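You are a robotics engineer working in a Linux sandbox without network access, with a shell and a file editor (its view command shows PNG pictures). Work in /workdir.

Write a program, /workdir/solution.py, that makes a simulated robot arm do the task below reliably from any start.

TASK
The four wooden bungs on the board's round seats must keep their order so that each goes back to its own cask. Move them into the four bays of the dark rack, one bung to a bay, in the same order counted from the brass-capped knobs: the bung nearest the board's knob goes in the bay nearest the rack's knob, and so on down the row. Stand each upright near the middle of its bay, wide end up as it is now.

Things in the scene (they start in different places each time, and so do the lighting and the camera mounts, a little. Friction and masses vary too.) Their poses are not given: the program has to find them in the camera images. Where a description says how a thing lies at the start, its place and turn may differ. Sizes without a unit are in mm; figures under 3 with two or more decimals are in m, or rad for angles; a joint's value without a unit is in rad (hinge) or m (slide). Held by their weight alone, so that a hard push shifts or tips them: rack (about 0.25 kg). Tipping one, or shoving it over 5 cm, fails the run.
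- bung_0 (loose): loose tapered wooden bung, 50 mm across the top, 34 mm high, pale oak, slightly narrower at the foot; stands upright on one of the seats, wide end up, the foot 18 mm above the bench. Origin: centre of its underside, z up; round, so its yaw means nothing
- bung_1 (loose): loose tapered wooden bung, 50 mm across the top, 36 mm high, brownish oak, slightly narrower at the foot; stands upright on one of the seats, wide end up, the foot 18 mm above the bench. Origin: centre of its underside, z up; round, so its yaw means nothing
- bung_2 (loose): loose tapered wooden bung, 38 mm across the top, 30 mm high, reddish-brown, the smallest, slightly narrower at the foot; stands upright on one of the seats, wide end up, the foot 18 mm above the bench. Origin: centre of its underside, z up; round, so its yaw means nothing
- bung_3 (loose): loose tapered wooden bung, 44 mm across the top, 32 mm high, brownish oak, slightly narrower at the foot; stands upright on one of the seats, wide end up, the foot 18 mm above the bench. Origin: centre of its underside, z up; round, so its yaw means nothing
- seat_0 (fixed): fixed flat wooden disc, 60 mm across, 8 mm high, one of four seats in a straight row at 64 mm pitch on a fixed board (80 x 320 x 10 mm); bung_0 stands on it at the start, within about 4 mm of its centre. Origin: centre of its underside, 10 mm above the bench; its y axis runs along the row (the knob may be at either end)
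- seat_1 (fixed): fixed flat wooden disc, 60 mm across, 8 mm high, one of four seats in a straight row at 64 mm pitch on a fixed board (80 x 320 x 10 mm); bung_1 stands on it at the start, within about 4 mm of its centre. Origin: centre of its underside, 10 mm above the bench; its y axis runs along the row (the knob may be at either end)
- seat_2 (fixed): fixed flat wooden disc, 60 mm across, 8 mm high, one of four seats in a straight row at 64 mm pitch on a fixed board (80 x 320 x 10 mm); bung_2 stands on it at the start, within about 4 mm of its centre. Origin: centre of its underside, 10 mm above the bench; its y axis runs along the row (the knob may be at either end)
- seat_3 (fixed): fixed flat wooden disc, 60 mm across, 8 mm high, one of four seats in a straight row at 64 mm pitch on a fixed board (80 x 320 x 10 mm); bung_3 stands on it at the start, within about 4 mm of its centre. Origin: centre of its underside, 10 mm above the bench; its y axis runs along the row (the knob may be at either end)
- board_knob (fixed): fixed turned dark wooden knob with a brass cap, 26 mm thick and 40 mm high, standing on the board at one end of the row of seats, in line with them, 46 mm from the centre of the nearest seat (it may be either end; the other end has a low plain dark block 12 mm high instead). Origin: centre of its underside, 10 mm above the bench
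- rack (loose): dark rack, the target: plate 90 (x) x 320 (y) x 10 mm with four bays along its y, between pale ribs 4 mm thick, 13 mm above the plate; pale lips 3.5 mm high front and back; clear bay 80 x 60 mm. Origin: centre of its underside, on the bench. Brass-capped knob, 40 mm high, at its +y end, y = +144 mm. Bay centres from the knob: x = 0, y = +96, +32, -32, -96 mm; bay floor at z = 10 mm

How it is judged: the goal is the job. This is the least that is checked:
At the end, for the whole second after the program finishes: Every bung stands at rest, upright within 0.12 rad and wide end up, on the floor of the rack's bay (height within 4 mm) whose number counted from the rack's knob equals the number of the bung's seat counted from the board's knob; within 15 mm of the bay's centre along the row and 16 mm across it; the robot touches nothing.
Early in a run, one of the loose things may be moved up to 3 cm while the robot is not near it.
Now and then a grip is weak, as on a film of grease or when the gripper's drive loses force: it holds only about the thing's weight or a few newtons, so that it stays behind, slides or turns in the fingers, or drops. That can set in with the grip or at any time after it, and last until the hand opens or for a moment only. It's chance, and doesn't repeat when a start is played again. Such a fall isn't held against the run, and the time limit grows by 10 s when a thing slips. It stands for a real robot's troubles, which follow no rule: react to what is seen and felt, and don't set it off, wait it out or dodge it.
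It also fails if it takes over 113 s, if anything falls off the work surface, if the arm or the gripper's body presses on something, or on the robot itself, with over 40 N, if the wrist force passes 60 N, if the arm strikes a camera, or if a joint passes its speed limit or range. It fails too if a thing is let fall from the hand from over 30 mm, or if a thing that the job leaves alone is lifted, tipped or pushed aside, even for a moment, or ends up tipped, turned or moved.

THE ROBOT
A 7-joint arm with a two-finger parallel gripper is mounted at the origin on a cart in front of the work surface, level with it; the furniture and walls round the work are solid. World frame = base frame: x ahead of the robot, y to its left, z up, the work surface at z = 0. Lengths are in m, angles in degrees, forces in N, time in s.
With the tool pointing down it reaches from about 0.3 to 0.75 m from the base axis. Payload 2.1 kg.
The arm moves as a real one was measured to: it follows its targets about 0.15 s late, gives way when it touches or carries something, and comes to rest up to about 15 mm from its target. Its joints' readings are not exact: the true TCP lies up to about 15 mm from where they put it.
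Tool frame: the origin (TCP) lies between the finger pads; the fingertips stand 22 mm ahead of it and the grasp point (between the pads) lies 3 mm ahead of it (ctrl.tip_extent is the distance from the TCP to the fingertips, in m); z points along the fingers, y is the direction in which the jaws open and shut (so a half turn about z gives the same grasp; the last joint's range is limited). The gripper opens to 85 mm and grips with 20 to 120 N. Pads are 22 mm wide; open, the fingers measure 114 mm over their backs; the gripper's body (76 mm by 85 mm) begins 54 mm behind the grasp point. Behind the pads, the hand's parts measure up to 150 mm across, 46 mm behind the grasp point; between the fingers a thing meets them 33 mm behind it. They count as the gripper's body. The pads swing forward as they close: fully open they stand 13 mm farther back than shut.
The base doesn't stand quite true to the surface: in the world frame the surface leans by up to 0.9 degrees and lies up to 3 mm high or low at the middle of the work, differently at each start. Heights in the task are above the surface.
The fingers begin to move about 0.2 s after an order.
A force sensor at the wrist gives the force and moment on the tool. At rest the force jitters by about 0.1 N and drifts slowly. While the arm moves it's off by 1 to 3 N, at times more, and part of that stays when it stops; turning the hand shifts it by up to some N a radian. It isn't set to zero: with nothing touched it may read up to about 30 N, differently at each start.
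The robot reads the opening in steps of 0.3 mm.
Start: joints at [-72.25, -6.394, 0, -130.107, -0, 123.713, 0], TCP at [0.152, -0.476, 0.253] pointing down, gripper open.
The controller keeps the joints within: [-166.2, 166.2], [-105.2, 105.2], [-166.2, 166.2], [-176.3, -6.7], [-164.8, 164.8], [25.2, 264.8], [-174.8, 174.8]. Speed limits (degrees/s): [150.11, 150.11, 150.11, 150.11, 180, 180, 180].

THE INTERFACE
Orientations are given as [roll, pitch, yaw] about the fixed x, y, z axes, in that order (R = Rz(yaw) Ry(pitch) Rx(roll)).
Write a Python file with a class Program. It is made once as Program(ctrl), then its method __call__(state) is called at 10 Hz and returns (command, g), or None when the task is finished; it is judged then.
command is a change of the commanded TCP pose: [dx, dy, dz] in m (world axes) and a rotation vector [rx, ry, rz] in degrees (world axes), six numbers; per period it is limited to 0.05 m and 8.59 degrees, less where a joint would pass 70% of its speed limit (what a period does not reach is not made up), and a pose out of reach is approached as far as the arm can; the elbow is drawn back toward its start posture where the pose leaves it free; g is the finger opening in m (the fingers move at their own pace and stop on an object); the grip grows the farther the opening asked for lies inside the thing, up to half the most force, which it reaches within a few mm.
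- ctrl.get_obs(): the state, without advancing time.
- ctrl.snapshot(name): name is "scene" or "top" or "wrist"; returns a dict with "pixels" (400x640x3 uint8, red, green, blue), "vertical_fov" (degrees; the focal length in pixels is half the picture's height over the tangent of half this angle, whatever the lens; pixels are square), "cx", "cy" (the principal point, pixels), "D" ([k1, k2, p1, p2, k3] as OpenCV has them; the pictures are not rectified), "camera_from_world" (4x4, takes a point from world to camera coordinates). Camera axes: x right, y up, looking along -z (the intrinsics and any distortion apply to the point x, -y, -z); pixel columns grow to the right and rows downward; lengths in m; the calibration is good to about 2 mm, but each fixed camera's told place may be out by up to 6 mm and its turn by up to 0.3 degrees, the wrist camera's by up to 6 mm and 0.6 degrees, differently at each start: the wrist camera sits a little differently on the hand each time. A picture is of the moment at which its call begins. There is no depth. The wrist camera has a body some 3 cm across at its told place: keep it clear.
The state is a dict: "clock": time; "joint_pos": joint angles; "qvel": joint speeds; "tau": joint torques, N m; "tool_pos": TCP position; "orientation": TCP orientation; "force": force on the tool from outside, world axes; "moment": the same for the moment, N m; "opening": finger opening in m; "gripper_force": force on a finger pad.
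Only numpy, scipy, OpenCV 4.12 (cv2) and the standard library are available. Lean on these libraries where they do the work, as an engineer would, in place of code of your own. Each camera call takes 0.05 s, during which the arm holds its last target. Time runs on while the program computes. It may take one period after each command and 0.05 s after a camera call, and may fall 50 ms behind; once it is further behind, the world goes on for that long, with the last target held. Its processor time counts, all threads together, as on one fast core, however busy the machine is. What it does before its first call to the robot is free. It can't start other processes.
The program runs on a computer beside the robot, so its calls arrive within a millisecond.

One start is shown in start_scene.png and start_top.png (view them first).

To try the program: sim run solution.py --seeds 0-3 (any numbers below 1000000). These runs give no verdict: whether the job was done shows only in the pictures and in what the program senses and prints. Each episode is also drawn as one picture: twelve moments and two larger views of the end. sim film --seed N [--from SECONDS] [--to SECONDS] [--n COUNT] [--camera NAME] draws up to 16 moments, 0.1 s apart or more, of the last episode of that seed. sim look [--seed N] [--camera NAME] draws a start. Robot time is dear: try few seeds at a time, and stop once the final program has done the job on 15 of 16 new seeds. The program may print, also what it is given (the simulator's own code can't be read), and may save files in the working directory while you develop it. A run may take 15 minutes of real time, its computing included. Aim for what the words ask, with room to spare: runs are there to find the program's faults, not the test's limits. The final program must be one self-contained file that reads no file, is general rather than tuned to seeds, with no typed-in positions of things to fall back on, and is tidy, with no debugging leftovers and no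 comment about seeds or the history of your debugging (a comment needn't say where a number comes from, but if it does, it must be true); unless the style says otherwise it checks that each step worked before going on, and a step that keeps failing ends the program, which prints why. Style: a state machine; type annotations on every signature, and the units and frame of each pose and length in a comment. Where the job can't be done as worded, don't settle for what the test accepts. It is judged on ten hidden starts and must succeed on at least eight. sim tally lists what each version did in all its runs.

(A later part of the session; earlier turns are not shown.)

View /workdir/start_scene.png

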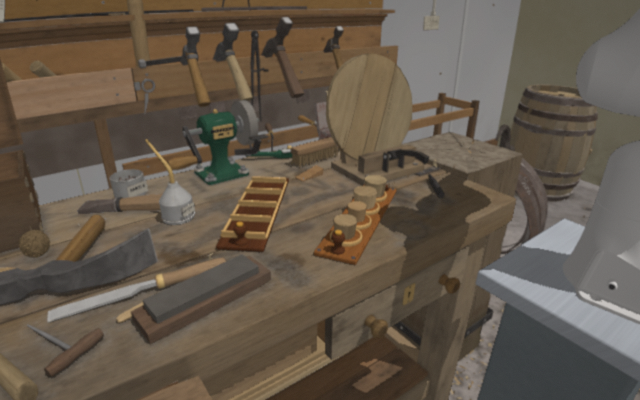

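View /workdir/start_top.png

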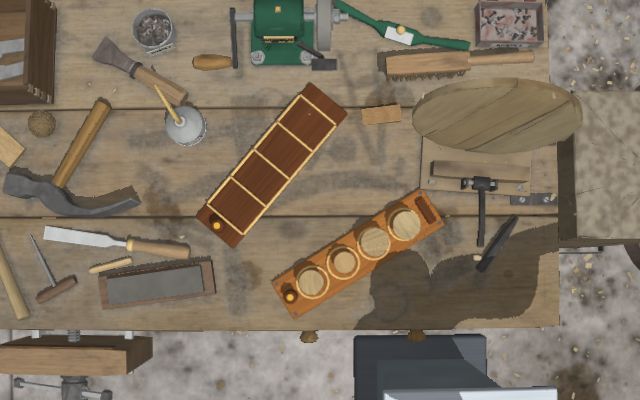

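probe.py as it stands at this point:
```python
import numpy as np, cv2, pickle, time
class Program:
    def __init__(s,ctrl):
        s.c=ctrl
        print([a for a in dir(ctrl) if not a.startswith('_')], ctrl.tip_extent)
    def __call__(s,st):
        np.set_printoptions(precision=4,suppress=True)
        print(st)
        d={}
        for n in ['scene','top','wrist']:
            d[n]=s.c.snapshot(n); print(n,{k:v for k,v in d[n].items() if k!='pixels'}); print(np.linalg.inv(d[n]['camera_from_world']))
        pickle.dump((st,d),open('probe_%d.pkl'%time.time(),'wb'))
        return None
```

```bash
cd /workdir; (cat dev/coarse.py; cat <<'E'
import pickle,time
def down(yaw): return Rot.from_euler('xyz',[np.pi,0,yaw])
class Program:
    def __init__(s,ctrl): s.KS=kernels(); s.c=ctrl; s.gen=s.run(); s.log=[]; s.shots=[]; s.g=.085
    def __call__(s,st):
        s.st=st; r=next(s.gen,None)
        s.log.append((st,s.p.copy(),s.R.as_rotvec(),s.g))
        if r is None: pickle.dump((s.log,s.shots,s.o),open('dev/run_%d.pkl'%time.time(),'wb'))
        return r
    def to(s,p,R):
        d=np.r_[p-s.p,(R*s.R.inv()).as_rotvec(degrees=True)]; s.p=p; s.R=R; return d,s.g
    def move(s,p,yaw,v=.25,wait=8):
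        p=np.array(p); p0=s.p; R0=s.R; w=(down(yaw)*R0.inv()).as_rotvec(); n=int(max(np.linalg.norm(p-p0)/v,np.linalg.norm(w)/.8)*15)+2
        for i in range(1,n+1):
            u=i/n; u=u*u*(3-2*u); yield s.to(p0+(p-p0)*u,Rot.from_rotvec(w*u)*R0)
        for i in range(wait): yield s.to(s.p,s.R)
    def snap(s,tag,cams=('wrist',)):
        for c in cams: s.shots.append((tag,c,s.c.get_obs(),s.c.snapshot(c)))
    def run(s):
        s.p=s.st['tool_pos'].copy(); s.R=Rot.from_euler('xyz',s.st['orientation'],degrees=True)
        s.snap('start',('top','wrist','scene')); s.o=o=coarse(View(s.shots[0][3]),s.KS)
        yield from s.move([.38,-.15,.32],-1.0,wait=0)
        for k in('board','rack'):
            c,yaw=o[k][:2]; yaw=yaw%np.pi-np.pi/2; ax=np.array([np.cos(yaw),np.sin(yaw)])
            yield from s.move(np.r_[c+.03*ax,.22],yaw); s.snap(k+'hi',('wrist','top','scene'))
            for y in ROW[::-1]:
                yield from s.move(np.r_[c+y*ax,.105],yaw); s.snap(k)
            if k=='board':
                for g in (.065,.045,.02,0,.085):
                    s.g=g
                    yield from s.move(s.p,yaw,wait=7); s.snap('g')
E
) > probe.py; sim run probe.py --seeds 2,21; cat > dev/t2.py <<'E'
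import pickle,glob,numpy as np,cv2
from scipy.spatial.transform import Rotation as Rot
np.set_printoptions(precision=4,suppress=True,linewidth=200)
for n,f in enumerate(sorted(glob.glob('run_*.pkl'))):
    log,shots,o=pickle.load(open(f,'rb'))
    ims=[s[3]['pixels'][...,::-1] for s in shots if s[1]=='wrist' and s[0]!='start']
    cv2.imwrite(f'../m{n}.png',np.vstack([np.hstack(ims[i:i+3]) for i in range(0,15,3)]))
    for tag,c,st,sh in shots:
        if c=='wrist':
            T=np.eye(4);T[:3,:3]=Rot.from_euler('xyz',st['orientation'],degrees=True).as_matrix();T[:3,3]=st['tool_pos']
            M=np.linalg.inv(T)@np.linalg.inv(sh['camera_from_world']); print(tag,M[:3,3],Rot.from_matrix(M[:3,:3]).as_euler('xyz',degrees=True),sh['vertical_fov'],sh['cx'],sh['cy'],sh['D'][0],st['opening'])
    if n==0:
      for st,p,R,g in log: print('%.2f'%st['clock'],p,(st['tool_pos']-p)*1000,(Rot.from_euler('xyz',st['orientation'],degrees=True)*Rot.from_rotvec(R).inv()).as_rotvec(degrees=True).round(1),st['force'].round(1),g,round(st['opening'],4),round(st['gripper_force'],1))
E
cd dev; python3 t2.py | tr -s ' '
```

View /workdir/m0.png

```text
seed 2: ran (26.82 s, 0.42 s of it while the program computed)
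  peaks (forces smoothed over 0.04 s; joint_speed as a share of its limit): {'wrist_N': 1.83, 'joint_speed': 0.2}
seed 21: ran (27.71 s, 0.41 s of it while the program computed)
  peaks (forces smoothed over 0.04 s; joint_speed as a share of its limit): {'wrist_N': 1.91, 'joint_speed': 0.3}
seed 2 drawn, picture: /workdir/pics/film_3_2.png
seed 21 drawn, picture: /workdir/pics/film_3_21.png
2 run
start [-0.0765 -0.0089 -0.12 ] [162.6425 0.002 -89.9493] 60.84903089639215 314.5817778925309 205.068904721357 -0.07047907940951581 0.085428
boardhi [-0.0765 -0.0089 -0.12 ] [162.6426 0.0023 -89.9492] 60.84903089639215 314.5817778925309 205.068904721357 -0.07047907940951581 0.085089
board [-0.0765 -0.0089 -0.12 ] [162.6427 0.0022 -89.9491] 60.84903089639215 314.5817778925309 205.068904721357 -0.07047907940951581 0.085089
board [-0.0765 -0.0089 -0.12 ] [162.6427 0.0021 -89.9489] 60.84903089639215 314.5817778925309 205.068904721357 -0.07047907940951581 0.085089
board [-0.0765 -0.0089 -0.12 ] [162.6426 0.002 -89.9489] 60.84903089639215 314.5817778925309 205.068904721357 -0.07047907940951581 0.085089
board [-0.0765 -0.0089 -0.12 ] [162.6425 0.0023 -89.9489] 60.84903089639215 314.5817778925309 205.068904721357 -0.07047907940951581 0.085089
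g [-0.0765 -0.0089 -0.12 ] [162.6427 0.0024 -89.9486] 60.84903089639215 314.5817778925309 205.068904721357 -0.07047907940951581 0.06508800000000001
g [-0.0765 -0.0089 -0.12 ] [162.6427 0.0016 -89.9488] 60.84903089639215 314.5817778925309 205.068904721357 -0.07047907940951581 0.045087
g [-0.0765 -0.0089 -0.12 ] [162.6425 0.002 -89.9494] 60.84903089639215 314.5817778925309 205.068904721357 -0.07047907940951581 0.020001
g [-0.0765 -0.0089 -0.12 ] [162.6427 0.002 -89.9493] 60.84903089639215 314.5817778925309 205.068904721357 -0.07047907940951581 0.0
g [-0.0765 -0.0089 -0.12 ] [162.6427 0.0023 -89.9489] 60.84903089639215 314.5817778925309 205.068904721357 -0.07047907940951581 0.085089
rackhi [-0.0765 -0.0089 -0.12 ] [162.6426 0.0022 -89.9492] 60.84903089639215 314.5817778925309 205.068904721357 -0.07047907940951581 0.085089
rack [-0.0765 -0.0089 -0.12 ] [162.6427 0.0019 -89.9495] 60.84903089639215 314.5817778925309 205.068904721357 -0.07047907940951581 0.085089
rack [-0.0765 -0.0089 -0.12 ] [162.6427 0.0021 -89.9491] 60.84903089639215 314.5817778925309 205.068904721357 -0.07047907940951581 0.085089
rack [-0.0765 -0.0089 -0.12 ] [162.6426 0.0019 -89.9494] 60.84903089639215 314.5817778925309 205.068904721357 -0.07047907940951581 0.085089
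rack [-0.0765 -0.0089 -0.12 ] [162.6429 0.0018 -89.9491] 60.84903089639215 314.5817778925309 205.068904721357 -0.07047907940951581 0.085089
0.00 [ 0.1534 -0.4747 0.2511] [-0.9842 -1.41 -0.299 ] [ 0. 0. -0.1] [-3.2 2.9 -0.4] 0.085 0.0854 0.0
0.66 [ 0.1562 -0.4706 0.252 ] [-3.8351 -5.4934 -1.1619] [ 0. 0. -0.3] [-3.3 2.8 -0.3] 0.085 0.0854 0.0
0.76 [ 0.1608 -0.4641 0.2534] [ -8.3801 -12.0214 -2.5473] [ 0. 0. -0.6] [-3.4 3. -0.4] 0.085 0.0854 0.0
0.86 [ 0.1669 -0.4553 0.2552] [-13.5385 -20.4692 -4.4107] [ 0. 0. -0.8] [-3.4 3. -0.7] 0.085 0.0851 0.0
0.96 [ 0.1744 -0.4445 0.2575] [-17.0442 -29.5013 -6.8161] [ 0. 0.1 -0.8] [-3.3 2.6 -0. ] 0.085 0.0851 0.0
1.06 [ 0.1832 -0.432 0.2602] [-19.095 -37.1066 -9.4105] [ 0. 0.1 -0.5] [-2.8 2.5 -0.7] 0.085 0.0851 0.0
1.16 [ 0.193 -0.4179 0.2632] [-20.6832 -43.0706 -11.0793] [-0.1 0.2 -0.4] [-3.1 2.6 -1.1] 0.085 0.0851 0.0
1.26 [ 0.2038 -0.4025 0.2665] [-22.2586 -47.6671 -11.6785] [-0.3 0.3 -0.4] [-3.4 3.2 -0.1] 0.085 0.0851 0.0
1.36 [ 0.2153 -0.3859 0.27 ] [-23.7731 -50.5804 -11.7088] [-0.3 0.3 -0.4] [-3.4 2.2 -0.2] 0.085 0.0851 0.0
1.46 [ 0.2275 -0.3685 0.2737] [-25.0489 -52.6155 -11.5671] [-0.3 0.3 -0.5] [-2.7 4.6 -1.2] 0.085 0.0851 0.0
1.56 [ 0.2401 -0.3504 0.2775] [-25.9646 -54.08 -11.559 ] [-0.4 0.3 -0.6] [-4.6 2. -0. ] 0.085 0.0851 0.0
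1.66 [ 0.2531 -0.3318 0.2814] [-26.4885 -55.0319 -11.653 ] [-0.4 0.3 -0.7] [-2.1 3.1 -0.5] 0.085 0.0851 0.0
1.76 [ 0.2662 -0.313 0.2854] [-26.6568 -55.4503 -11.6893] [-0.4 0.3 -0.7] [-3.1 3.3 -0.2] 0.085 0.0851 0.0
1.86 [ 0.2793 -0.2943 0.2894] [-26.5315 -55.2967 -11.5561] [-0.4 0.3 -0.7] [-2. 3.4 -1.7] 0.085 0.0851 0.0
1.96 [ 0.2923 -0.2757 0.2933] [-26.1539 -54.5619 -11.2459] [-0.5 0.2 -0.7] [-3. 2.3 -1.5] 0.085 0.0851 0.0
2.06 [ 0.3049 -0.2576 0.2972] [-25.5177 -53.2574 -10.7942] [-0.5 0.2 -0.7] [-3.9 2.8 0.2] 0.085 0.0851 0.0
2.16 [ 0.3171 -0.2402 0.3009] [-24.6166 -51.434 -10.2365] [-0.6 0.2 -0.6] [-3. 3. -0.1] 0.085 0.0851 0.0
2.26 [ 0.3286 -0.2236 0.3044] [-23.4225 -49.1179 -9.6053] [-0.7 0.1 -0.5] [-3.9 2.2 0.7] 0.085 0.0851 0.0
2.36 [ 0.3394 -0.2082 0.3077] [-21.9243 -46.3333 -8.9762] [-0.8 0. -0.4] [-2.8 4.2 0.2] 0.085 0.0851 0.0
2.46 [ 0.3492 -0.1941 0.3107] [-20.4158 -42.9599 -8.9045] [-0.9 -0.1 -0.3] [-3.1 3.3 -0.3] 0.085 0.0851 0.0
2.56 [ 0.358 -0.1815 0.3133] [-18.9099 -39.033 -9.2747] [-1.1 -0.2 -0.1] [-3.4 2.3 0.7] 0.085 0.0851 0.0
2.66 [ 0.3655 -0.1708 0.3156] [-17.2005 -34.6661 -9.552 ] [-1.2 -0.3 0. ] [-3.9 3.5 -0.9] 0.085 0.0851 0.0
2.76 [ 0.3716 -0.162 0.3175] [-14.6777 -30.0279 -8.7649] [-1.4 -0.5 0.2] [-3.6 4.1 -1.7] 0.085 0.0851 0.0
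2.86 [ 0.3762 -0.1555 0.3188] [-11.5494 -25.0402 -7.1587] [-1.5 -0.6 0.4] [-3.2 3.2 -0.7] 0.085 0.0851 0.0
2.96 [ 0.379 -0.1514 0.3197] [ -8.3107 -19.4798 -5.1993] [-1.6 -0.7 0.7] [-4.3 3.5 -0.4] 0.085 0.0851 0.0
3.06 [ 0.38 -0.15 0.32] [ -4.6755 -13.1185 -3.2546] [-1.6 -0.9 0.9] [-3.7 4.1 -0.7] 0.085 0.0851 0.0
3.16 [ 0.3801 -0.1481 0.3194] [-1.451 -9.2829 -1.2505] [-1.6 -1. 1.2] [-3.1 3.2 -0.3] 0.085 0.0851 0.0
3.26 [ 0.3803 -0.1426 0.3179] [ 0.4167 -11.2195 0.8509] [-1.6 -1.1 1.6] [-2.7 3.3 -0.1] 0.085 0.0851 0.0
3.36 [ 0.3806 -0.134 0.3153] [ 0.9523 -17.9062 3.0959] [-1.5 -1.1 1.9] [-2.9 2.4 -0.3] 0.085 0.0851 0.0
3.46 [ 0.381 -0.1224 0.312 ] [ 1.3207 -26.6103 5.9003] [-1.2 -1.1 2.2] [-3.8 2.9 -0.4] 0.085 0.0851 0.0
3.56 [ 0.3816 -0.1082 0.3079] [ 2.3608 -34.3132 9.0539] [-1. -0.9 2.6] [-2.9 2.5 -0.3] 0.085 0.0851 0.0
3.66 [ 0.3822 -0.0919 0.3031] [ 3.5359 -40.414 11.4423] [-0.8 -0.6 3. ] [-3.7 1.8 0. ] 0.085 0.0851 0.0
3.76 [ 0.3829 -0.0737 0.2978] [ 3.7164 -45.5673 12.2481] [-0.6 -0.1 3.5] [-3.3 2.5 0.1] 0.085 0.0851 0.0
3.86 [ 0.3836 -0.054 0.2921] [ 3.321 -49.8172 12.4993] [-0.4 0.4 3.8] [-4.1 1.7 -0.6] 0.085 0.0851 0.0
3.96 [ 0.3844 -0.0331 0.286 ] [ 2.5793 -52.3167 13.1388] [-0.2 1. 4.1] [-4. 3.2 0.6] 0.085 0.0851 0.0
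4.06 [ 0.3852 -0.0113 0.2797] [ 1.0956 -53.5856 14.2999] [-0.1 1.5 4.3] [-4.1 1.8 0.4] 0.085 0.0851 0.0
4.16 [0.3861 0.011 0.2733] [ -0.9324 -54.2246 15.627 ] [-0. 1.9 4.5] [-2.9 1.8 -0.6] 0.085 0.0851 0.0
4.26 [0.3869 0.0334 0.2667] [ -2.0192 -54.7372 16.5487] [-0.1 2. 4.6] [-2.2 3. 0.4] 0.085 0.0851 0.0
4.36 [0.3878 0.0557 0.2603] [ -2.7596 -54.8322 16.7851] [-0.3 1.9 4.6] [-3.2 3.5 0.4] 0.085 0.0851 0.0
4.46 [0.3886 0.0775 0.254 ] [ -3.9455 -54.5466 17.1769] [-0.5 1.7 4.6] [-3.1 2. 0.6] 0.085 0.0851 0.0
4.56 [0.3894 0.0984 0.2479] [ -5.2712 -53.6715 17.8816] [-0.8 1.4 4.6] [-3.7 2.5 0.1] 0.085 0.0851 0.0
4.66 [0.3901 0.1181 0.2422] [ -6.1539 -51.9788 18.1921] [-1.1 1.1 4.4] [-4.4 4.7 -1. ] 0.085 0.0851 0.0
4.76 [0.3908 0.1363 0.2369] [ -6.5987 -49.5708 17.5434] [-1.3 0.8 4.3] [-2.9 2.7 0.5] 0.085 0.0851 0.0
4.86 [0.3914 0.1526 0.2321] [ -7.2089 -46.7656 15.3507] [-1.4 0.6 4.1] [-2.8 3. -0. ] 0.085 0.0851 0.0
4.96 [0.392 0.1668 0.228 ] [ -8.0244 -42.8892 12.4399] [-1.3 0.4 3.8] [-3.5 3.5 -0.6] 0.085 0.0851 0.0
5.06 [0.3924 0.1783 0.2247] [ -8.3703 -37.1791 10.3868] [-1.1 0.3 3.4] [-3. 4.1 -0.1] 0.085 0.0851 0.0
5.16 [0.3927 0.187 0.2221] [ -8.2432 -29.8223 8.9631] [-0.7 0.3 2.9] [-2.7 4. -0.4] 0.085 0.0851 0.0
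5.26 [0.3929 0.1925 0.2206] [ -7.9382 -21.7744 7.2096] [-0.3 0.3 2.4] [-3.8 4.1 -1.5] 0.085 0.0851 0.0
5.36 [0.393 0.1944 0.22 ] [ -7.3258 -13.6701 4.7222] [-0.2 0.4 1.9] [-2.4 3.4 0.2] 0.085 0.0851 0.0
5.46 [0.393 0.1944 0.22 ] [-6.6745 -6.35 2.0192] [-0.2 0.5 1.5] [-2.9 4.3 0.3] 0.085 0.0851 0.0
5.56 [0.393 0.1944 0.22 ] [-6.1886 -2.0702 0.1846] [-0.3 0.6 1.3] [-3.4 3.6 -0.1] 0.085 0.0851 0.0
5.66 [0.393 0.1944 0.22 ] [-5.6247 -1.3161 -0.3535] [-0.3 0.7 1.1] [-3. 3.6 -0.2] 0.085 0.0851 0.0
5.76 [0.393 0.1944 0.22 ] [-5.0241 -2.2629 -0.0988] [-0.3 0.7 1. ] [-2.7 3.1 -0.7] 0.085 0.0851 0.0
5.86 [0.393 0.1944 0.22 ] [-4.8015 -2.794 0.3259] [-0.3 0.7 1. ] [-2.9 2.7 -0.3] 0.085 0.0851 0.0
5.96 [0.393 0.1944 0.22 ] [-4.9589 -2.6121 0.6311] [-0.3 0.7 1. ] [-3.5 2.7 -0.2] 0.085 0.0851 0.0
6.06 [0.393 0.1944 0.22 ] [-5.2079 -2.3282 0.7625] [-0.3 0.8 1. ] [-3.3 2.9 -0.4] 0.085 0.0851 0.0
6.16 [0.393 0.1944 0.22 ] [-5.2928 -2.2705 0.7939] [-0.3 0.8 1. ] [-3.4 2.9 -0.2] 0.085 0.0851 0.0
6.26 [0.3923 0.1968 0.2177] [-4.5044 -4.7041 3.021 ] [-0.3 0.8 1. ] [-3.4 2.9 -0.2] 0.085 0.0851 0.0
6.51 [0.3902 0.2033 0.2115] [ -2.4737 -11.0539 8.9228] [-0.2 0.9 1. ] [-3.2 2.6 -0.5] 0.085 0.0851 0.0
6.61 [0.3871 0.2132 0.202 ] [ 0.3966 -19.8691 17.8253] [-0.2 0.9 1. ] [-3. 2.5 -0.2] 0.085 0.0851 0.0
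6.71 [0.3832 0.2255 0.1902] [ 3.2321 -27.8785 27.265 ] [-0.2 0.9 1. ] [-3. 2. 0.7] 0.085 0.0851 0.0
6.81 [0.3788 0.2396 0.1767] [ 5.247 -33.1455 34.6566] [-0.2 0.9 1. ] [-2.8 2.5 0.6] 0.085 0.0851 0.0
6.91 [0.3741 0.2545 0.1625] [ 6.0679 -36.6369 38.4897] [-0.2 1. 1.1] [-2.5 3.3 -1.1] 0.085 0.0851 0.0
7.01 [0.3694 0.2694 0.1483] [ 6.0707 -38.663 39.3554] [-0.3 1.1 1.1] [-2.8 3.8 -1. ] 0.085 0.0851 0.0
7.11 [0.365 0.2834 0.1348] [ 5.4909 -38.4635 38.3197] [-0.3 1.1 1.1] [-3.4 3.3 -1.4] 0.085 0.0851 0.0
7.21 [0.3611 0.2958 0.123 ] [ 4.1367 -36.2285 35.4185] [-0.4 1.1 1.1] [-3.2 4.5 -0.8] 0.085 0.0851 0.0
7.31 [0.3579 0.3057 0.1135] [ 1.6705 -32.6326 30.1791] [-0.5 1. 1.2] [-2.1 3. -1.8] 0.085 0.0851 0.0
7.41 [0.3559 0.3122 0.1073] [ -1.3705 -27.1314 23.0804] [-0.5 0.9 1.1] [-2.4 2.8 -0.3] 0.085 0.0851 0.0
7.51 [0.3551 0.3146 0.105 ] [ -4.3679 -18.3484 14.5843] [-0.5 0.9 1.1] [-3.2 3. -0.6] 0.085 0.0851 0.0
7.61 [0.3551 0.3146 0.105 ] [-6.8315 -9.0669 6.5053] [-0.5 0.9 1.1] [-4.3 3.2 -0.1] 0.085 0.0851 0.0
7.71 [0.3551 0.3146 0.105 ] [-7.4641 -3.7787 1.2791] [-0.4 1.1 1.1] [-3.5 3.5 -0.6] 0.085 0.0851 0.0
7.81 [0.3551 0.3146 0.105 ] [-6.309 -2.602 -0.8061] [-0.4 1.2 1. ] [-3.5 3.5 -0.6] 0.085 0.0851 0.0
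7.91 [0.3551 0.3146 0.105 ] [-4.5936 -3.08 -0.6502] [-0.4 1.1 0.8] [-2.8 3.3 -0.3] 0.085 0.0851 0.0
8.01 [0.3551 0.3146 0.105 ] [-3.9163 -3.1464 -0.4783] [-0.5 1.1 0.8] [-3.1 3.1 -0.4] 0.085 0.0851 0.0
8.11 [0.3551 0.3146 0.105 ] [-4.0823 -2.9837 -0.6173] [-0.5 1. 0.8] [-3.4 3.1 -0.5] 0.085 0.0851 0.0
8.21 [0.3551 0.3146 0.105 ] [-4.2212 -2.9231 -0.7818] [-0.6 1. 0.9] [-3.3 3.1 -0.4] 0.085 0.0851 0.0
8.31 [0.3551 0.3146 0.105 ] [-4.1077 -3.0326 -0.8876] [-0.6 1. 0.9] [-3.3 3. -0.6] 0.085 0.0851 0.0
8.41 [0.3571 0.3082 0.105 ] [-5.8995 3.1692 -0.9561] [-0.7 0.9 0.9] [-3.2 2.9 -0.4] 0.085 0.0851 0.0
8.56 [0.3619 0.2931 0.105 ] [-10.4568 18.1573 -1.05 ] [-0.7 0.9 0.9] [-3.3 3.2 -0.2] 0.085 0.0851 0.0
8.66 [0.3676 0.275 0.105 ] [-14.6312 34.401 -1.1792] [-0.8 0.9 0.6] [-3.6 3.8 -0.8] 0.085 0.0851 0.0
8.76 [0.3724 0.2599 0.105 ] [-14.0398 41.9003 -1.9191] [-0.9 0.9 -0.2] [-3.4 4.6 -0.8] 0.085 0.0851 0.0
8.86 [0.3744 0.2535 0.105 ] [-8.6583 32.2632 -4.0756] [-1.3 1.1 -0.6] [-3.4 3.9 -0.8] 0.085 0.0851 0.0
8.96 [0.3744 0.2535 0.105 ] [-1.5403 13.3717 -5.5702] [-1.6 1.2 -0.7] [-2.4 2.4 -1. ] 0.085 0.0851 0.0
9.06 [0.3744 0.2535 0.105 ] [ 2.8147 0.087 -5.372 ] [-1.7 1.2 -0.7] [-2.7 0.8 -0.3] 0.085 0.0851 0.0
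9.16 [0.3744 0.2535 0.105 ] [ 3.0059 -3.3841 -4.1279] [-1.7 1. -0.6] [-2.6 3. -0.2] 0.085 0.0851 0.0
9.26 [0.3744 0.2535 0.105 ] [ 1.7779 -2.2721 -2.9814] [-1.7 0.9 -0.4] [-3.2 3.5 -0.1] 0.085 0.0851 0.0
9.36 [0.3744 0.2535 0.105 ] [ 0.8007 -0.965 -2.6165] [-1.6 0.9 -0.2] [-3.2 3.1 -0.3] 0.085 0.0851 0.0
9.46 [0.3744 0.2535 0.105 ] [ 0.5589 -0.7798 -2.7014] [-1.7 0.9 -0.2] [-3.1 2.9 -0.2] 0.085 0.0851 0.0
9.56 [0.3744 0.2535 0.105 ] [ 0.8067 -1.2357 -2.7657] [-1.7 0.9 -0.2] [-2.9 3.1 -0.1] 0.085 0.0851 0.0
9.66 [0.3744 0.2535 0.105 ] [ 1.0063 -1.5084 -2.7796] [-1.7 0.9 -0.3] [-3. 2.8 -0.3] 0.085 0.0851 0.0
9.76 [0.3764 0.2472 0.105 ] [-1.0082 4.8677 -2.7968] [-1.7 0.9 -0.3] [-3.2 3.1 -0.2] 0.085 0.0851 0.0
9.91 [0.3812 0.232 0.105 ] [-5.8467 20.086 -2.8248] [-1.7 0.8 -0.3] [-3.2 3.3 -0.5] 0.085 0.0851 0.0
10.01 [0.3868 0.214 0.105 ] [-10.6396 35.7076 -3.1672] [-1.7 0.9 -0.3] [-3.4 4.3 -0.7] 0.085 0.0851 0.0
10.11 [0.3916 0.1988 0.105 ] [-11.9874 41.298 -3.9439] [-1.8 1. -0.4] [-3.2 4.4 0.3] 0.085 0.0851 0.0
10.21 [0.3936 0.1925 0.105 ] [-7.9999 30.691 -4.579 ] [-1.8 1.1 -0.5] [-3. 2.5 0.2] 0.085 0.0851 0.0
10.31 [0.3936 0.1925 0.105 ] [-1.4878 11.4914 -4.5705] [-1.8 1.1 -0.6] [-2.7 2.1 -0.3] 0.085 0.0851 0.0
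10.41 [0.3936 0.1925 0.105 ] [ 2.438 -1.6433 -4.0036] [-1.8 1.1 -0.7] [-2.6 1.8 -0.1] 0.085 0.0851 0.0
10.51 [0.3936 0.1925 0.105 ] [ 2.6255 -4.4319 -3.292 ] [-1.7 1.1 -0.6] [-3.3 2.3 -0.6] 0.085 0.0851 0.0
10.61 [0.3936 0.1925 0.105 ] [ 1.8623 -3.4098 -2.8498] [-1.7 1. -0.4] [-3. 3.3 -0.4] 0.085 0.0851 0.0
10.71 [0.3936 0.1925 0.105 ] [ 1.5377 -2.7352 -2.7918] [-1.7 1. -0.3] [-3.1 3. -0.3] 0.085 0.0851 0.0
10.81 [0.3936 0.1925 0.105 ] [ 1.4986 -2.6741 -2.8084] [-1.7 1. -0.3] [-2.9 3. -0.1] 0.085 0.0851 0.0
10.91 [0.3936 0.1925 0.105 ] [ 1.4955 -2.6729 -2.8115] [-1.7 1. -0.3] [-3.1 2.9 -0.3] 0.085 0.0851 0.0
11.01 [0.3936 0.1925 0.105 ] [ 1.494 -2.6581 -2.8094] [-1.7 1. -0.3] [-3.1 2.9 -0.2] 0.085 0.0851 0.0
11.11 [0.3956 0.1861 0.105 ] [-0.5433 3.7656 -2.8088] [-1.7 1. -0.3] [-3.1 2.9 -0.1] 0.085 0.0851 0.0
11.26 [0.4004 0.171 0.105 ] [-5.3993 19.0534 -2.8162] [-1.7 1. -0.3] [-3.1 3.2 -0.1] 0.085 0.0851 0.0
11.36 [0.4061 0.1529 0.105 ] [-10.6946 35.5458 -3.017 ] [-1.7 1. -0.3] [-3.2 4.1 -0.3] 0.085 0.0851 0.0
11.46 [0.4109 0.1378 0.105 ] [-12.7081 42.1408 -3.4508] [-1.7 1.1 -0.4] [-4.3 5.2 -1.2] 0.085 0.0851 0.0
11.56 [0.4129 0.1314 0.105 ] [-8.8033 31.0617 -3.7197] [-1.7 1.2 -0.5] [-3. 4.3 -0.4] 0.085 0.0851 0.0
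11.66 [0.4129 0.1314 0.105 ] [-2.2022 10.8278 -3.6018] [-1.6 1.2 -0.7] [-2.1 2.6 -2. ] 0.085 0.0851 0.0
11.76 [0.4129 0.1314 0.105 ] [ 1.8092 -2.6616 -3.3022] [-1.6 1.2 -0.7] [-2.6 1.4 -0.3] 0.085 0.0851 0.0
11.86 [0.4129 0.1314 0.105 ] [ 2.3229 -5.1458 -3.102 ] [-1.5 1.2 -0.6] [-3.2 2.7 -0.1] 0.085 0.0851 0.0
11.96 [0.4129 0.1314 0.105 ] [ 1.7055 -3.7278 -3.0491] [-1.5 1.2 -0.4] [-3.6 3.1 -0.1] 0.085 0.0851 0.0
12.06 [0.4129 0.1314 0.105 ] [ 1.4091 -2.9898 -3.0663] [-1.5 1.2 -0.3] [-3.1 3.1 -0.1] 0.085 0.0851 0.0
12.16 [0.4129 0.1314 0.105 ] [ 1.3966 -2.9504 -3.075 ] [-1.5 1.2 -0.3] [-3.2 3. -0.3] 0.085 0.0851 0.0
12.26 [0.4129 0.1314 0.105 ] [ 1.4053 -2.945 -3.0702] [-1.5 1.2 -0.3] [-3.1 2.8 -0.2] 0.085 0.0851 0.0
12.36 [0.4129 0.1314 0.105 ] [ 1.4056 -2.9417 -3.0689] [-1.5 1.2 -0.3] [-3. 2.7 -0.2] 0.085 0.0851 0.0
12.46 [0.4129 0.1314 0.105 ] [ 1.3845 -2.8812 -3.0709] [-1.5 1.2 -0.3] [-3. 3. -0.2] 0.065 0.0851 0.0
12.61 [0.4129 0.1314 0.105 ] [ 1.3343 -2.7111 -3.0706] [-1.5 1.2 -0.3] [-2.9 2.8 -0.3] 0.065 0.0851 0.0
12.71 [0.4129 0.1314 0.105 ] [ 1.3101 -2.6306 -3.0698] [-1.5 1.2 -0.3] [-3. 3. -0.3] 0.065 0.0851 0.0
12.81 [0.4129 0.1314 0.105 ] [ 1.2928 -2.5412 -3.0633] [-1.5 1.2 -0.3] [-3. 3. -0.2] 0.065 0.0729 0.0
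< truncated lines 144-150 >
....0737 -1.8862 -3.0721] [-1.5 1.2 -0.2] [-3. 2.9 -0.1] 0.045 0.0651 0.0
13.66 [0.4129 0.1314 0.105 ] [ 1.0605 -1.8404 -3.0723] [-1.5 1.2 -0.2] [-2.9 2.9 -0.4] 0.045 0.0651 0.0
13.76 [0.4129 0.1314 0.105 ] [ 1.0466 -1.7713 -3.0682] [-1.5 1.1 -0.1] [-2.9 2.9 -0.6] 0.045 0.0519 0.0
13.86 [0.4129 0.1314 0.105 ] [ 1.0184 -1.7005 -3.0722] [-1.5 1.1 -0.1] [-3. 2.9 -0.4] 0.045 0.0451 0.0
13.96 [0.4129 0.1314 0.105 ] [ 0.9901 -1.6267 -3.0751] [-1.5 1.2 -0.1] [-3. 2.8 -0.3] 0.045 0.0451 0.0
14.06 [0.4129 0.1314 0.105 ] [ 0.9701 -1.5592 -3.0752] [-1.5 1.1 -0.1] [-3. 2.8 -0.4] 0.045 0.0451 0.0
14.16 [0.4129 0.1314 0.105 ] [ 0.9527 -1.4991 -3.0733] [-1.5 1.1 -0.1] [-2.7 2.7 -0.2] 0.045 0.0451 0.0
14.26 [0.4129 0.1314 0.105 ] [ 0.933 -1.4382 -3.0748] [-1.5 1.1 -0.1] [-2.9 2.9 -0.2] 0.045 0.0451 0.0
14.36 [0.4129 0.1314 0.105 ] [ 0.92 -1.3901 -3.0726] [-1.5 1.1 -0.1] [-2.9 2.8 -0.4] 0.02 0.0451 0.0
14.51 [0.4129 0.1314 0.105 ] [ 0.9144 -1.3859 -3.0759] [-1.5 1.1 -0.1] [-2.9 2.9 -0.3] 0.02 0.0451 0.0
14.61 [0.4129 0.1314 0.105 ] [ 0.9195 -1.3994 -3.0755] [-1.5 1.1 -0.1] [-3. 2.9 -0.4] 0.02 0.0451 0.0
14.71 [0.4129 0.1314 0.105 ] [ 0.9251 -1.3997 -3.0734] [-1.5 1.1 -0.1] [-2.8 2.7 -0.4] 0.02 0.0319 0.0
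14.81 [0.4129 0.1314 0.105 ] [ 0.9215 -1.393 -3.0726] [-1.5 1.1 -0.1] [-3. 2.7 -0.2] 0.02 0.02 0.0
14.91 [0.4129 0.1314 0.105 ] [ 0.922 -1.3931 -3.0737] [-1.5 1.1 -0.1] [-3. 2.8 -0.2] 0.02 0.02 0.0
15.01 [0.4129 0.1314 0.105 ] [ 0.9204 -1.3957 -3.073 ] [-1.5 1.1 -0.1] [-3. 2.9 -0.3] 0.02 0.02 0.0
15.11 [0.4129 0.1314 0.105 ] [ 0.9218 -1.3905 -3.0723] [-1.5 1.1 -0.1] [-2.9 2.8 -0.2] 0.02 0.02 0.0
15.21 [0.4129 0.1314 0.105 ] [ 0.9208 -1.3946 -3.075 ] [-1.5 1.1 -0.1] [-3. 2.9 -0.4] 0.02 0.02 0.0
15.31 [0.4129 0.1314 0.105 ] [ 0.9216 -1.3948 -3.0743] [-1.5 1.1 -0.1] [-3. 2.8 -0.2] 0 0.02 0.0
15.46 [0.4129 0.1314 0.105 ] [ 0.9232 -1.3957 -3.0723] [-1.5 1.1 -0.1] [-3. 2.8 -0.3] 0 0.02 0.0
15.56 [0.4129 0.1314 0.105 ] [ 0.9219 -1.3947 -3.0724] [-1.5 1.1 -0.1] [-3. 2.8 -0.2] 0 0.02 0.0
15.66 [0.4129 0.1314 0.105 ] [ 0.9207 -1.3934 -3.0742] [-1.5 1.1 -0.1] [-3. 2.8 -0.3] 0 0.0068 0.0
15.76 [0.4129 0.1314 0.105 ] [ 0.9188 -1.391 -3.0749] [-1.5 1.1 -0.1] [-3. 2.8 -0.3] 0 0.0 0.0
15.86 [0.4129 0.1314 0.105 ] [ 0.9213 -1.39 -3.0733] [-1.5 1.1 -0.1] [-3. 2.7 -0.3] 0 0.0 0.0
15.96 [0.4129 0.1314 0.105 ] [ 0.9176 -1.3939 -3.0767] [-1.5 1.1 -0.1] [-3.1 2.8 -0.2] 0 0.0 0.0
16.06 [0.4129 0.1314 0.105 ] [ 0.9205 -1.3915 -3.0726] [-1.5 1.1 -0.1] [-2.9 2.8 -0.2] 0 0.0 0.0
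16.16 [0.4129 0.1314 0.105 ] [ 0.917 -1.3902 -3.0761] [-1.5 1.1 -0.1] [-3. 2.8 -0.3] 0 0.0 0.0
16.26 [0.4129 0.1314 0.105 ] [ 0.9199 -1.3943 -3.074 ] [-1.5 1.1 -0.1] [-3. 2.8 -0.3] 0.085 0.0 0.0
16.41 [0.4129 0.1314 0.105 ] [ 0.9179 -1.3933 -3.0764] [-1.5 1.1 -0.1] [-3. 2.9 -0.2] 0.085 0.0 0.0
16.51 [0.4129 0.1314 0.105 ] [ 0.9202 -1.3943 -3.0737] [-1.5 1.1 -0.1] [-3. 2.8 -0.2] 0.085 0.0 0.0
16.61 [0.4129 0.1314 0.105 ] [ 0.9193 -1.3926 -3.0744] [-1.5 1.1 -0.1] [-3. 2.8 -0.3] 0.085 0.0132 0.0
16.71 [0.4129 0.1314 0.105 ] [ 0.9184 -1.3894 -3.0732] [-1.5 1.1 -0.1] [-3.1 2.8 -0.3] 0.085 0.0281 0.0
16.81 [0.4129 0.1314 0.105 ] [ 0.9179 -1.3905 -3.0748] [-1.5 1.1 -0.1] [-3.1 2.8 -0.1] 0.085 0.0434 0.0
16.91 [0.4129 0.1314 0.105 ] [ 0.9204 -1.3913 -3.0719] [-1.5 1.1 -0.1] [-3. 2.7 -0.1] 0.085 0.058 0.0
17.01 [0.4129 0.1314 0.105 ] [ 0.9162 -1.3898 -3.0766] [-1.5 1.1 -0.1] [-3. 2.9 -0.1] 0.085 0.0722 0.0
17.11 [0.4129 0.1314 0.105 ] [ 0.9224 -1.391 -3.0723] [-1.5 1.1 -0.1] [-3. 2.9 -0.1] 0.085 0.0844 0.0
17.21 [0.4141 0.133 0.1058] [-0.2756 -2.9272 -3.8258] [-1.5 1.1 -0.2] [-3. 2.9 -0.2] 0.085 0.0851 0.0
17.36 [0.4175 0.1374 0.1079] [-3.7197 -7.3249 -5.9962] [-1.5 1.1 -0.7] [-3.1 2.8 -0.2] 0.085 0.0851 0.0
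17.46 [0.423 0.1444 0.1114] [ -9.0811 -13.8217 -9.2878] [-1.5 1.1 -1.3] [-3. 2.6 -0.6] 0.085 0.0851 0.0
17.56 [0.4302 0.1536 0.1159] [-15.8075 -21.0377 -12.9411] [-1.5 0.9 -1.9] [-3. 2. -0.8] 0.085 0.0851 0.0
17.66 [0.439 0.1649 0.1215] [-20.8662 -27.19 -15.0991] [-1.3 0.4 -2.6] [-4. 2. -1.1] 0.085 0.0851 0.0
17.76 [0.449 0.1777 0.1278] [-23.365 -31.9357 -14.9035] [-0.9 -0.6 -3.1] [-3.3 1.5 -0.4] 0.085 0.0851 0.0
17.86 [0.4602 0.192 0.1348] [-25.3096 -35.8505 -14.0169] [-0.5 -1.7 -3.7] [-3.5 2.6 -0.2] 0.085 0.0851 0.0
17.96 [0.4721 0.2073 0.1424] [-28.3005 -39.06 -14.0206] [-0.3 -2.1 -4.2] [-3.8 1.6 -0.2] 0.085 0.0851 0.0
18.06 [0.4847 0.2234 0.1503] [-30.7252 -41.1404 -14.5295] [-0.2 -2.3 -4.5] [-2.9 2.9 0.4] 0.085 0.0851 0.0
18.16 [0.4976 0.2399 0.1584] [-32.2705 -42.4236 -15.2237] [-0.1 -2.4 -4.8] [-4.1 3.3 -0.6] 0.085 0.0851 0.0
18.26 [0.5106 0.2566 0.1666] [-33.1423 -43.0871 -15.8059] [ 0.1 -2.4 -5. ] [-3.5 3.1 -0.1] 0.085 0.0851 0.0
18.36 [0.5235 0.2731 0.1747] [-33.5196 -43.0341 -16.0277] [ 0.2 -2.4 -5.1] [-4. 3.1 -1.1] 0.085 0.0851 0.0
18.46 [0.536 0.2892 0.1826] [-33.4552 -42.1856 -15.8062] [ 0.4 -2.3 -5.1] [-3.3 3.3 -0.1] 0.085 0.0851 0.0
18.56 [0.548 0.3045 0.1902] [-32.9198 -40.5604 -15.204 ] [ 0.6 -2.3 -5.1] [-3.3 2.8 -0.4] 0.085 0.0851 0.0
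18.66 [0.5591 0.3187 0.1972] [-31.8208 -38.2048 -14.3111] [ 0.7 -2.2 -4.9] [-4.3 3.6 0.7] 0.085 0.0851 0.0
18.76 [0.5692 0.3316 0.2035] [-30.088 -35.1406 -13.1883] [ 0.9 -2.1 -4.7] [-2.8 2.5 -1.2] 0.085 0.0851 0.0
18.86 [0.578 0.3428 0.2091] [-27.6764 -31.3531 -11.8297] [ 1. -1.9 -4.4] [-3. 2.8 -1.3] 0.085 0.0851 0.0
18.96 [0.5852 0.3521 0.2136] [-24.5532 -26.8264 -10.2011] [ 1.1 -1.8 -4. ] [-2.8 3.9 -0.7] 0.085 0.0851 0.0
19.06 [0.5906 0.3591 0.2171] [-20.6423 -21.6168 -8.2747] [ 1.2 -1.6 -3.5] [-2.3 2.6 0.5] 0.085 0.0851 0.0
19.16 [0.5941 0.3635 0.2192] [-15.8882 -15.7367 -6.0423] [ 1.2 -1.5 -2.9] [-3.3 3.5 -0.6] 0.085 0.0851 0.0
19.26 [0.5953 0.365 0.22 ] [-10.373 -8.9585 -3.5108] [ 1.1 -1.4 -2.2] [-1.7 3.6 -0.5] 0.085 0.0851 0.0
19.36 [0.5953 0.365 0.22 ] [-5.3247 -2.8998 -1.4748] [ 1.1 -1.2 -1.6] [-3.2 3.6 0.7] 0.085 0.0851 0.0
19.46 [0.5953 0.365 0.22 ] [-2.1301 0.6402 -0.8042] [ 1. -1.1 -1.2] [-2.7 3.2 -0.6] 0.085 0.0851 0.0
19.56 [0.5953 0.365 0.22 ] [-0.6123 1.8352 -1.1359] [ 1. -0.9 -1.1] [-3. 3. -0.4] 0.085 0.0851 0.0
19.66 [0.5953 0.365 0.22 ] [-0.2543 1.9766 -1.498 ] [ 0.9 -0.8 -1. ] [-3.2 2.7 -0.3] 0.085 0.0851 0.0
19.76 [0.5953 0.365 0.22 ] [-0.2812 1.9005 -1.3826] [ 0.9 -0.8 -0.9] [-3.1 2.7 -0.3] 0.085 0.0851 0.0
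19.86 [0.5953 0.365 0.22 ] [-0.1594 1.7505 -1.2228] [ 0.8 -0.8 -0.9] [-3. 2.8 -0.3] 0.085 0.0851 0.0
19.96 [0.5953 0.365 0.22 ] [-0.0365 1.5748 -1.2181] [ 0.8 -0.8 -0.9] [-3.1 2.9 -0.4] 0.085 0.0851 0.0
20.06 [0.5953 0.365 0.22 ] [ 0.0416 1.4305 -1.2779] [ 0.7 -0.9 -0.9] [-3.3 2.9 -0.3] 0.085 0.0851 0.0
20.16 [0.5937 0.3669 0.2177] [ 1.7294 -0.6152 0.9452] [ 0.7 -0.9 -0.9] [-3.2 2.7 -0.2] 0.085 0.0851 0.0
20.41 [0.5893 0.3722 0.2115] [ 6.3056 -6.0541 7.1959] [ 0.6 -1. -0.8] [-3.3 2.9 -0.4] 0.085 0.0851 0.0
20.51 [0.5826 0.3801 0.202 ] [ 12.4247 -13.2493 16.2323] [ 0.5 -1. -0.7] [-2.8 2.4 0.2] 0.085 0.0851 0.0
20.61 [0.5743 0.39 0.1902] [ 18.2166 -19.9562 25.3017] [ 0.4 -0.8 -0.4] [-1.9 1.9 0.2] 0.085 0.0851 0.0
20.71 [0.5648 0.4013 0.1767] [ 21.6525 -24.75 31.6762] [ 0.1 -0.2 0.3] [-2.4 1.7 0.4] 0.085 0.0851 0.0
20.81 [0.5548 0.4133 0.1625] [ 21.7354 -28.2042 34.5506] [-0.4 0.6 1. ] [-2.2 3.5 0.6] 0.085 0.0851 0.0
20.91 [0.5448 0.4252 0.1483] [ 21.4463 -28.9566 35.1312] [-0.6 1. 1.3] [-2.8 2.4 0.4] 0.085 0.0851 0.0
21.01 [0.5353 0.4365 0.1348] [ 20.3922 -27.8617 33.7572] [-0.7 1.2 1.4] [-2. 3.8 -0.5] 0.085 0.0851 0.0
21.11 [0.5269 0.4465 0.123 ] [ 18.0794 -25.5599 30.7666] [-0.6 1.3 1.5] [-2.5 3.4 0.2] 0.085 0.0851 0.0
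21.21 [0.5203 0.4544 0.1135] [ 14.492 -21.9007 26.2167] [-0.6 1.3 1.4] [-2.8 3. -0.1] 0.085 0.0851 0.0
21.31 [0.5159 0.4596 0.1073] [ 9.6432 -16.644 19.8978] [-0.5 1.3 1.4] [-3.6 3. -0.4] 0.085 0.0851 0.0
21.41 [0.5143 0.4615 0.105 ] [ 3.5888 -9.6518 11.6017] [-0.5 1.3 1.4] [-4.4 3.6 -0.2] 0.085 0.0851 0.0
21.51 [0.5143 0.4615 0.105 ] [-1.7683 -3.035 3.7973] [-0.4 1.3 1.3] [-3.9 3.1 -0.9] 0.085 0.0851 0.0
21.61 [0.5143 0.4615 0.105 ] [-4.2688 0.469 -0.5046] [-0.4 1.3 1.3] [-4.1 3.3 -0.7] 0.085 0.0851 0.0
21.71 [0.5143 0.4615 0.105 ] [-3.9978 0.58 -1.3272] [-0.4 1.2 1.2] [-3.8 3.4 0.2] 0.085 0.0851 0.0
21.81 [0.5143 0.4615 0.105 ] [-2.5916 -0.5484 -1.2879] [-0.4 1.1 1.1] [-3.5 3. -0.3] 0.085 0.0851 0.0
21.91 [0.5143 0.4615 0.105 ] [-1.9517 -1.1331 -1.2874] [-0.5 1.1 1.1] [-3.1 3.1 -0.1] 0.085 0.0851 0.0
22.01 [0.5143 0.4615 0.105 ] [-1.9638 -1.0867 -1.3003] [-0.5 1. 1.1] [-3.2 3.1 -0.5] 0.085 0.0851 0.0
22.11 [0.5143 0.4615 0.105 ] [-2.09 -0.9424 -1.3327] [-0.5 1. 1.1] [-3.3 2.9 -0.1] 0.085 0.0851 0.0
22.21 [0.5143 0.4615 0.105 ] [-2.0734 -0.9661 -1.3765] [-0.6 1. 1.1] [-3.3 3. -0.4] 0.085 0.0851 0.0
22.31 [0.5186 0.4564 0.105 ] [-6.1942 3.9672 -1.4099] [-0.6 0.9 1.1] [-3.3 3.1 -0.6] 0.085 0.0851 0.0
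22.46 [0.5288 0.4443 0.105 ] [-16.1152 15.8336 -1.4494] [-0.7 0.9 1.1] [-3.2 3.1 -0.4] 0.085 0.0851 0.0
22.56 [0.541 0.4298 0.105 ] [-26.3084 28.1627 -1.51 ] [-0.8 0.8 0.9] [-4.2 4. 0.1] 0.085 0.0851 0.0
22.66 [0.5512 0.4176 0.105 ] [-29.3777 32.2804 -1.6679] [-1.2 0.4 0.2] [-3.7 4.1 -0.3] 0.085 0.0851 0.0
22.76 [0.5554 0.4125 0.105 ] [-21.6015 23.1763 -1.736 ] [-1.5 0.1 -0.4] [-4. 3.9 -0.5] 0.085 0.0851 0.0
22.86 [0.5554 0.4125 0.105 ] [-8.259 6.5384 -1.7123] [-1.7 0. -0.7] [-2.7 3.1 0.4] 0.085 0.0851 0.0
22.96 [0.5554 0.4125 0.105 ] [ 0.7282 -5.2886 -1.6815] [-1.7 0. -0.8] [-2.1 1.2 -0.6] 0.085 0.0851 0.0
23.06 [0.5554 0.4125 0.105 ] [ 2.7521 -8.0198 -1.6729] [-1.6 0. -0.7] [-3. 2.4 -0.3] 0.085 0.0851 0.0
23.16 [0.5554 0.4125 0.105 ] [ 0.8632 -5.4276 -1.6752] [-1.6 0. -0.5] [-3.1 3.2 0.1] 0.085 0.0851 0.0
23.26 [0.5554 0.4125 0.105 ] [-0.5984 -3.4372 -1.6719] [-1.6 0. -0.3] [-3.8 3.5 -0.2] 0.085 0.0851 0.0
23.36 [0.5554 0.4125 0.105 ] [-0.7808 -3.1856 -1.6697] [-1.6 0. -0.2] [-2.9 2.7 -0.3] 0.085 0.0851 0.0
23.46 [0.5554 0.4125 0.105 ] [-0.7814 -3.1836 -1.668 ] [-1.6 0. -0.2] [-2.9 2.7 -0.3] 0.085 0.0851 0.0
23.56 [0.5554 0.4125 0.105 ] [-0.7827 -3.1807 -1.669 ] [-1.6 0. -0.2] [-2.9 2.8 -0.4] 0.085 0.0851 0.0
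23.66 [0.5597 0.4074 0.105 ] [-5.0765 1.9346 -1.6681] [-1.6 0. -0.2] [-3.2 2.8 -0.3] 0.085 0.0851 0.0
23.81 [0.5699 0.3953 0.105 ] [-15.2963 14.1134 -1.6717] [-1.6 0.1 -0.3] [-3. 3.2 -0.4] 0.085 0.0851 0.0
23.91 [0.5821 0.3807 0.105 ] [-26.108 26.8044 -1.6681] [-1.7 -0. -0.4] [-3.8 3.9 -0.2] 0.085 0.0851 0.0
24.01 [0.5923 0.3686 0.105 ] [-30.2609 30.8051 -1.6293] [-1.9 -0.1 -0.4] [-4.1 4.5 0.3] 0.085 0.0851 0.0
24.11 [0.5966 0.3635 0.105 ] [-23.1771 20.2256 -1.1916] [-2. -0.2 -0.5] [-4. 3. -0.1] 0.085 0.0851 0.0
24.21 [0.5966 0.3635 0.105 ] [-10.498 2.8841 0.057 ] [-1.8 -0.3 -0.7] [-2.7 2. 0.6] 0.085 0.0851 0.0
24.31 [0.5966 0.3635 0.105 ] [-2.1667 -8.3628 1.22 ] [-1.6 -0.3 -0.8] [-2.3 2.3 0.6] 0.085 0.0851 0.0
24.41 [0.5966 0.3635 0.105 ] [ -0.4709 -10.1821 1.4082] [-1.4 -0.3 -0.7] [-2.7 2.2 -0.6] 0.085 0.0851 0.0
24.51 [0.5966 0.3635 0.105 ] [-2.4102 -7.0697 0.9464] [-1.4 -0.2 -0.4] [-3.6 3.8 -0.2] 0.085 0.0851 0.0
24.61 [0.5966 0.3635 0.105 ] [-3.6944 -5.1225 0.6247] [-1.4 -0.2 -0.3] [-3.5 3.2 -0.3] 0.085 0.0851 0.0
24.71 [0.5966 0.3635 0.105 ] [-3.7572 -4.9424 0.63 ] [-1.4 -0.2 -0.2] [-3.1 2.8 -0.3] 0.085 0.0851 0.0
24.81 [0.5966 0.3635 0.105 ] [-3.6735 -4.8923 0.7301] [-1.4 -0.2 -0.2] [-3.1 2.8 -0.5] 0.085 0.0851 0.0
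24.91 [0.5966 0.3635 0.105 ] [-3.6484 -4.8762 0.7599] [-1.4 -0.2 -0.2] [-3.2 3.1 -0.1] 0.085 0.0851 0.0
25.01 [0.6008 0.3584 0.105 ] [-7.9275 0.2235 0.7618] [-1.4 -0.2 -0.2] [-3.3 2.8 -0.4] 0.085 0.0851 0.0
25.16 [0.611 0.3462 0.105 ] [-18.1121 12.3626 0.7646] [-1.4 -0.2 -0.2] [-3.3 2.9 -0.3] 0.085 0.0851 0.0
25.26 [0.6232 0.3317 0.105 ] [-29.0583 25.5479 0.8968] [-1.4 -0.2 -0.4] [-3.8 3.9 -0.7] 0.085 0.0851 0.0
25.36 [0.6334 0.3196 0.105 ] [-32.9115 30.1711 1.2969] [-1.4 -0.4 -0.5] [-4.2 5.1 -1.1] 0.085 0.0851 0.0
25.46 [0.6377 0.3145 0.105 ] [-24.741 20.0386 1.7274] [-1.5 -0.7 -0.6] [-3.5 3.1 0.4] 0.085 0.0851 0.0
25.56 [0.6377 0.3145 0.105 ] [-10.947 3.2564 1.6663] [-1.4 -0.9 -0.7] [-2.1 1.6 0.2] 0.085 0.0851 0.0
25.66 [0.6377 0.3145 0.105 ] [-1.4083 -7.4862 0.9083] [-1.1 -1. -0.8] [-2.1 1. -0.5] 0.085 0.0851 0.0
25.76 [0.6377 0.3145 0.105 ] [ 1.4795 -8.8313 -0.0951] [-1. -1.1 -0.7] [-2.7 2.4 -0.5] 0.085 0.0851 0.0
25.86 [0.6377 0.3145 0.105 ] [ 0.3883 -5.1104 -0.6238] [-0.9 -1. -0.5] [-3.6 3.2 -0.5] 0.085 0.0851 0.0
25.96 [0.6377 0.3145 0.105 ] [-0.453 -2.9055 -0.4737] [-0.8 -1.1 -0.3] [-3.5 3.7 -0.3] 0.085 0.0851 0.0
26.06 [0.6377 0.3145 0.105 ] [-0.3716 -2.6898 -0.2987] [-0.8 -1.1 -0.3] [-3.2 2.8 -0.1] 0.085 0.0851 0.0
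26.16 [0.6377 0.3145 0.105 ] [-0.3544 -2.6792 -0.2784] [-0.8 -1.1 -0.3] [-3.4 3. -0.3] 0.085 0.0851 0.0
26.26 [0.6377 0.3145 0.105 ] [-0.3513 -2.6808 -0.2741] [-0.8 -1.1 -0.3] [-3.4 2.8 -0.3] 0.085 0.0851 0.0
26.36 [0.6377 0.3145 0.105 ] [-0.3515 -2.6797 -0.276 ] [-0.8 -1.1 -0.3] [-3.3 2.8 -0.3] 0.085 0.0851 0.0
start [-0.0765 -0.0089 -0.12 ] [162.6426 0.0021 -89.9492] 60.84903089639215 314.5817778925309 205.068904721357 -0.07047907940951581 0.085428
boardhi [-0.0765 -0.0089 -0.12 ] [162.6428 0.0021 -89.9486] 60.84903089639215 314.5817778925309 205.068904721357 -0.07047907940951581 0.085089
board [-0.0765 -0.0089 -0.12 ] [162.6426 0.0015 -89.9491] 60.84903089639215 314.5817778925309 205.068904721357 -0.07047907940951581 0.085089
board [-0.0765 -0.0089 -0.12 ] [162.6427 0.0022 -89.9486] 60.84903089639215 314.5817778925309 205.068904721357 -0.07047907940951581 0.085089
board [-0.0765 -0.0089 -0.12 ] [162.6425 0.0027 -89.9489] 60.84903089639215 314.5817778925309 205.068904721357 -0.07047907940951581 0.085089
board [-0.0765 -0.0089 -0.12 ] [162.6427 0.002 -89.9487] 60.84903089639215 314.5817778925309 205.068904721357 -0.07047907940951581 0.085089
g [-0.0765 -0.0089 -0.12 ] [162.6427 0.0022 -89.949 ] 60.84903089639215 314.5817778925309 205.068904721357 -0.07047907940951581 0.06508800000000001
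g [-0.0765 -0.0089 -0.12 ] [162.6425 0.0022 -89.9485] 60.84903089639215 314.5817778925309 205.068904721357 -0.07047907940951581 0.045087
g [-0.0765 -0.0089 -0.12 ] [162.6427 0.0019 -89.9487] 60.84903089639215 314.5817778925309 205.068904721357 -0.07047907940951581 0.020001
g [-0.0765 -0.0089 -0.12 ] [162.6428 0.0018 -89.949 ] 60.84903089639215 314.5817778925309 205.068904721357 -0.07047907940951581 0.0
g [-0.0765 -0.0089 -0.12 ] [162.6426 0.0022 -89.9494] 60.84903089639215 314.5817778925309 205.068904721357 -0.07047907940951581 0.085089
rackhi [-0.0765 -0.0089 -0.12 ] [162.6425 0.0016 -89.9493] 60.84903089639215 314.5817778925309 205.068904721357 -0.07047907940951581 0.085089
rack [-0.0765 -0.0089 -0.12 ] [162.6426 0.0017 -89.9488] 60.84903089639215 314.5817778925309 205.068904721357 -0.07047907940951581 0.085089
rack [-0.0765 -0.0089 -0.12 ] [162.6425 0.002 -89.9489] 60.84903089639215 314.5817778925309 205.068904721357 -0.07047907940951581 0.085089
rack [-0.0765 -0.0089 -0.12 ] [162.6427 0.0021 -89.9493] 60.84903089639215 314.5817778925309 205.068904721357 -0.07047907940951581 0.085089
rack [-0.0765 -0.0089 -0.12 ] [162.6426 0.0019 -89.9485] 60.84903089639215 314.5817778925309 205.068904721357 -0.07047907940951581 0.085089
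```

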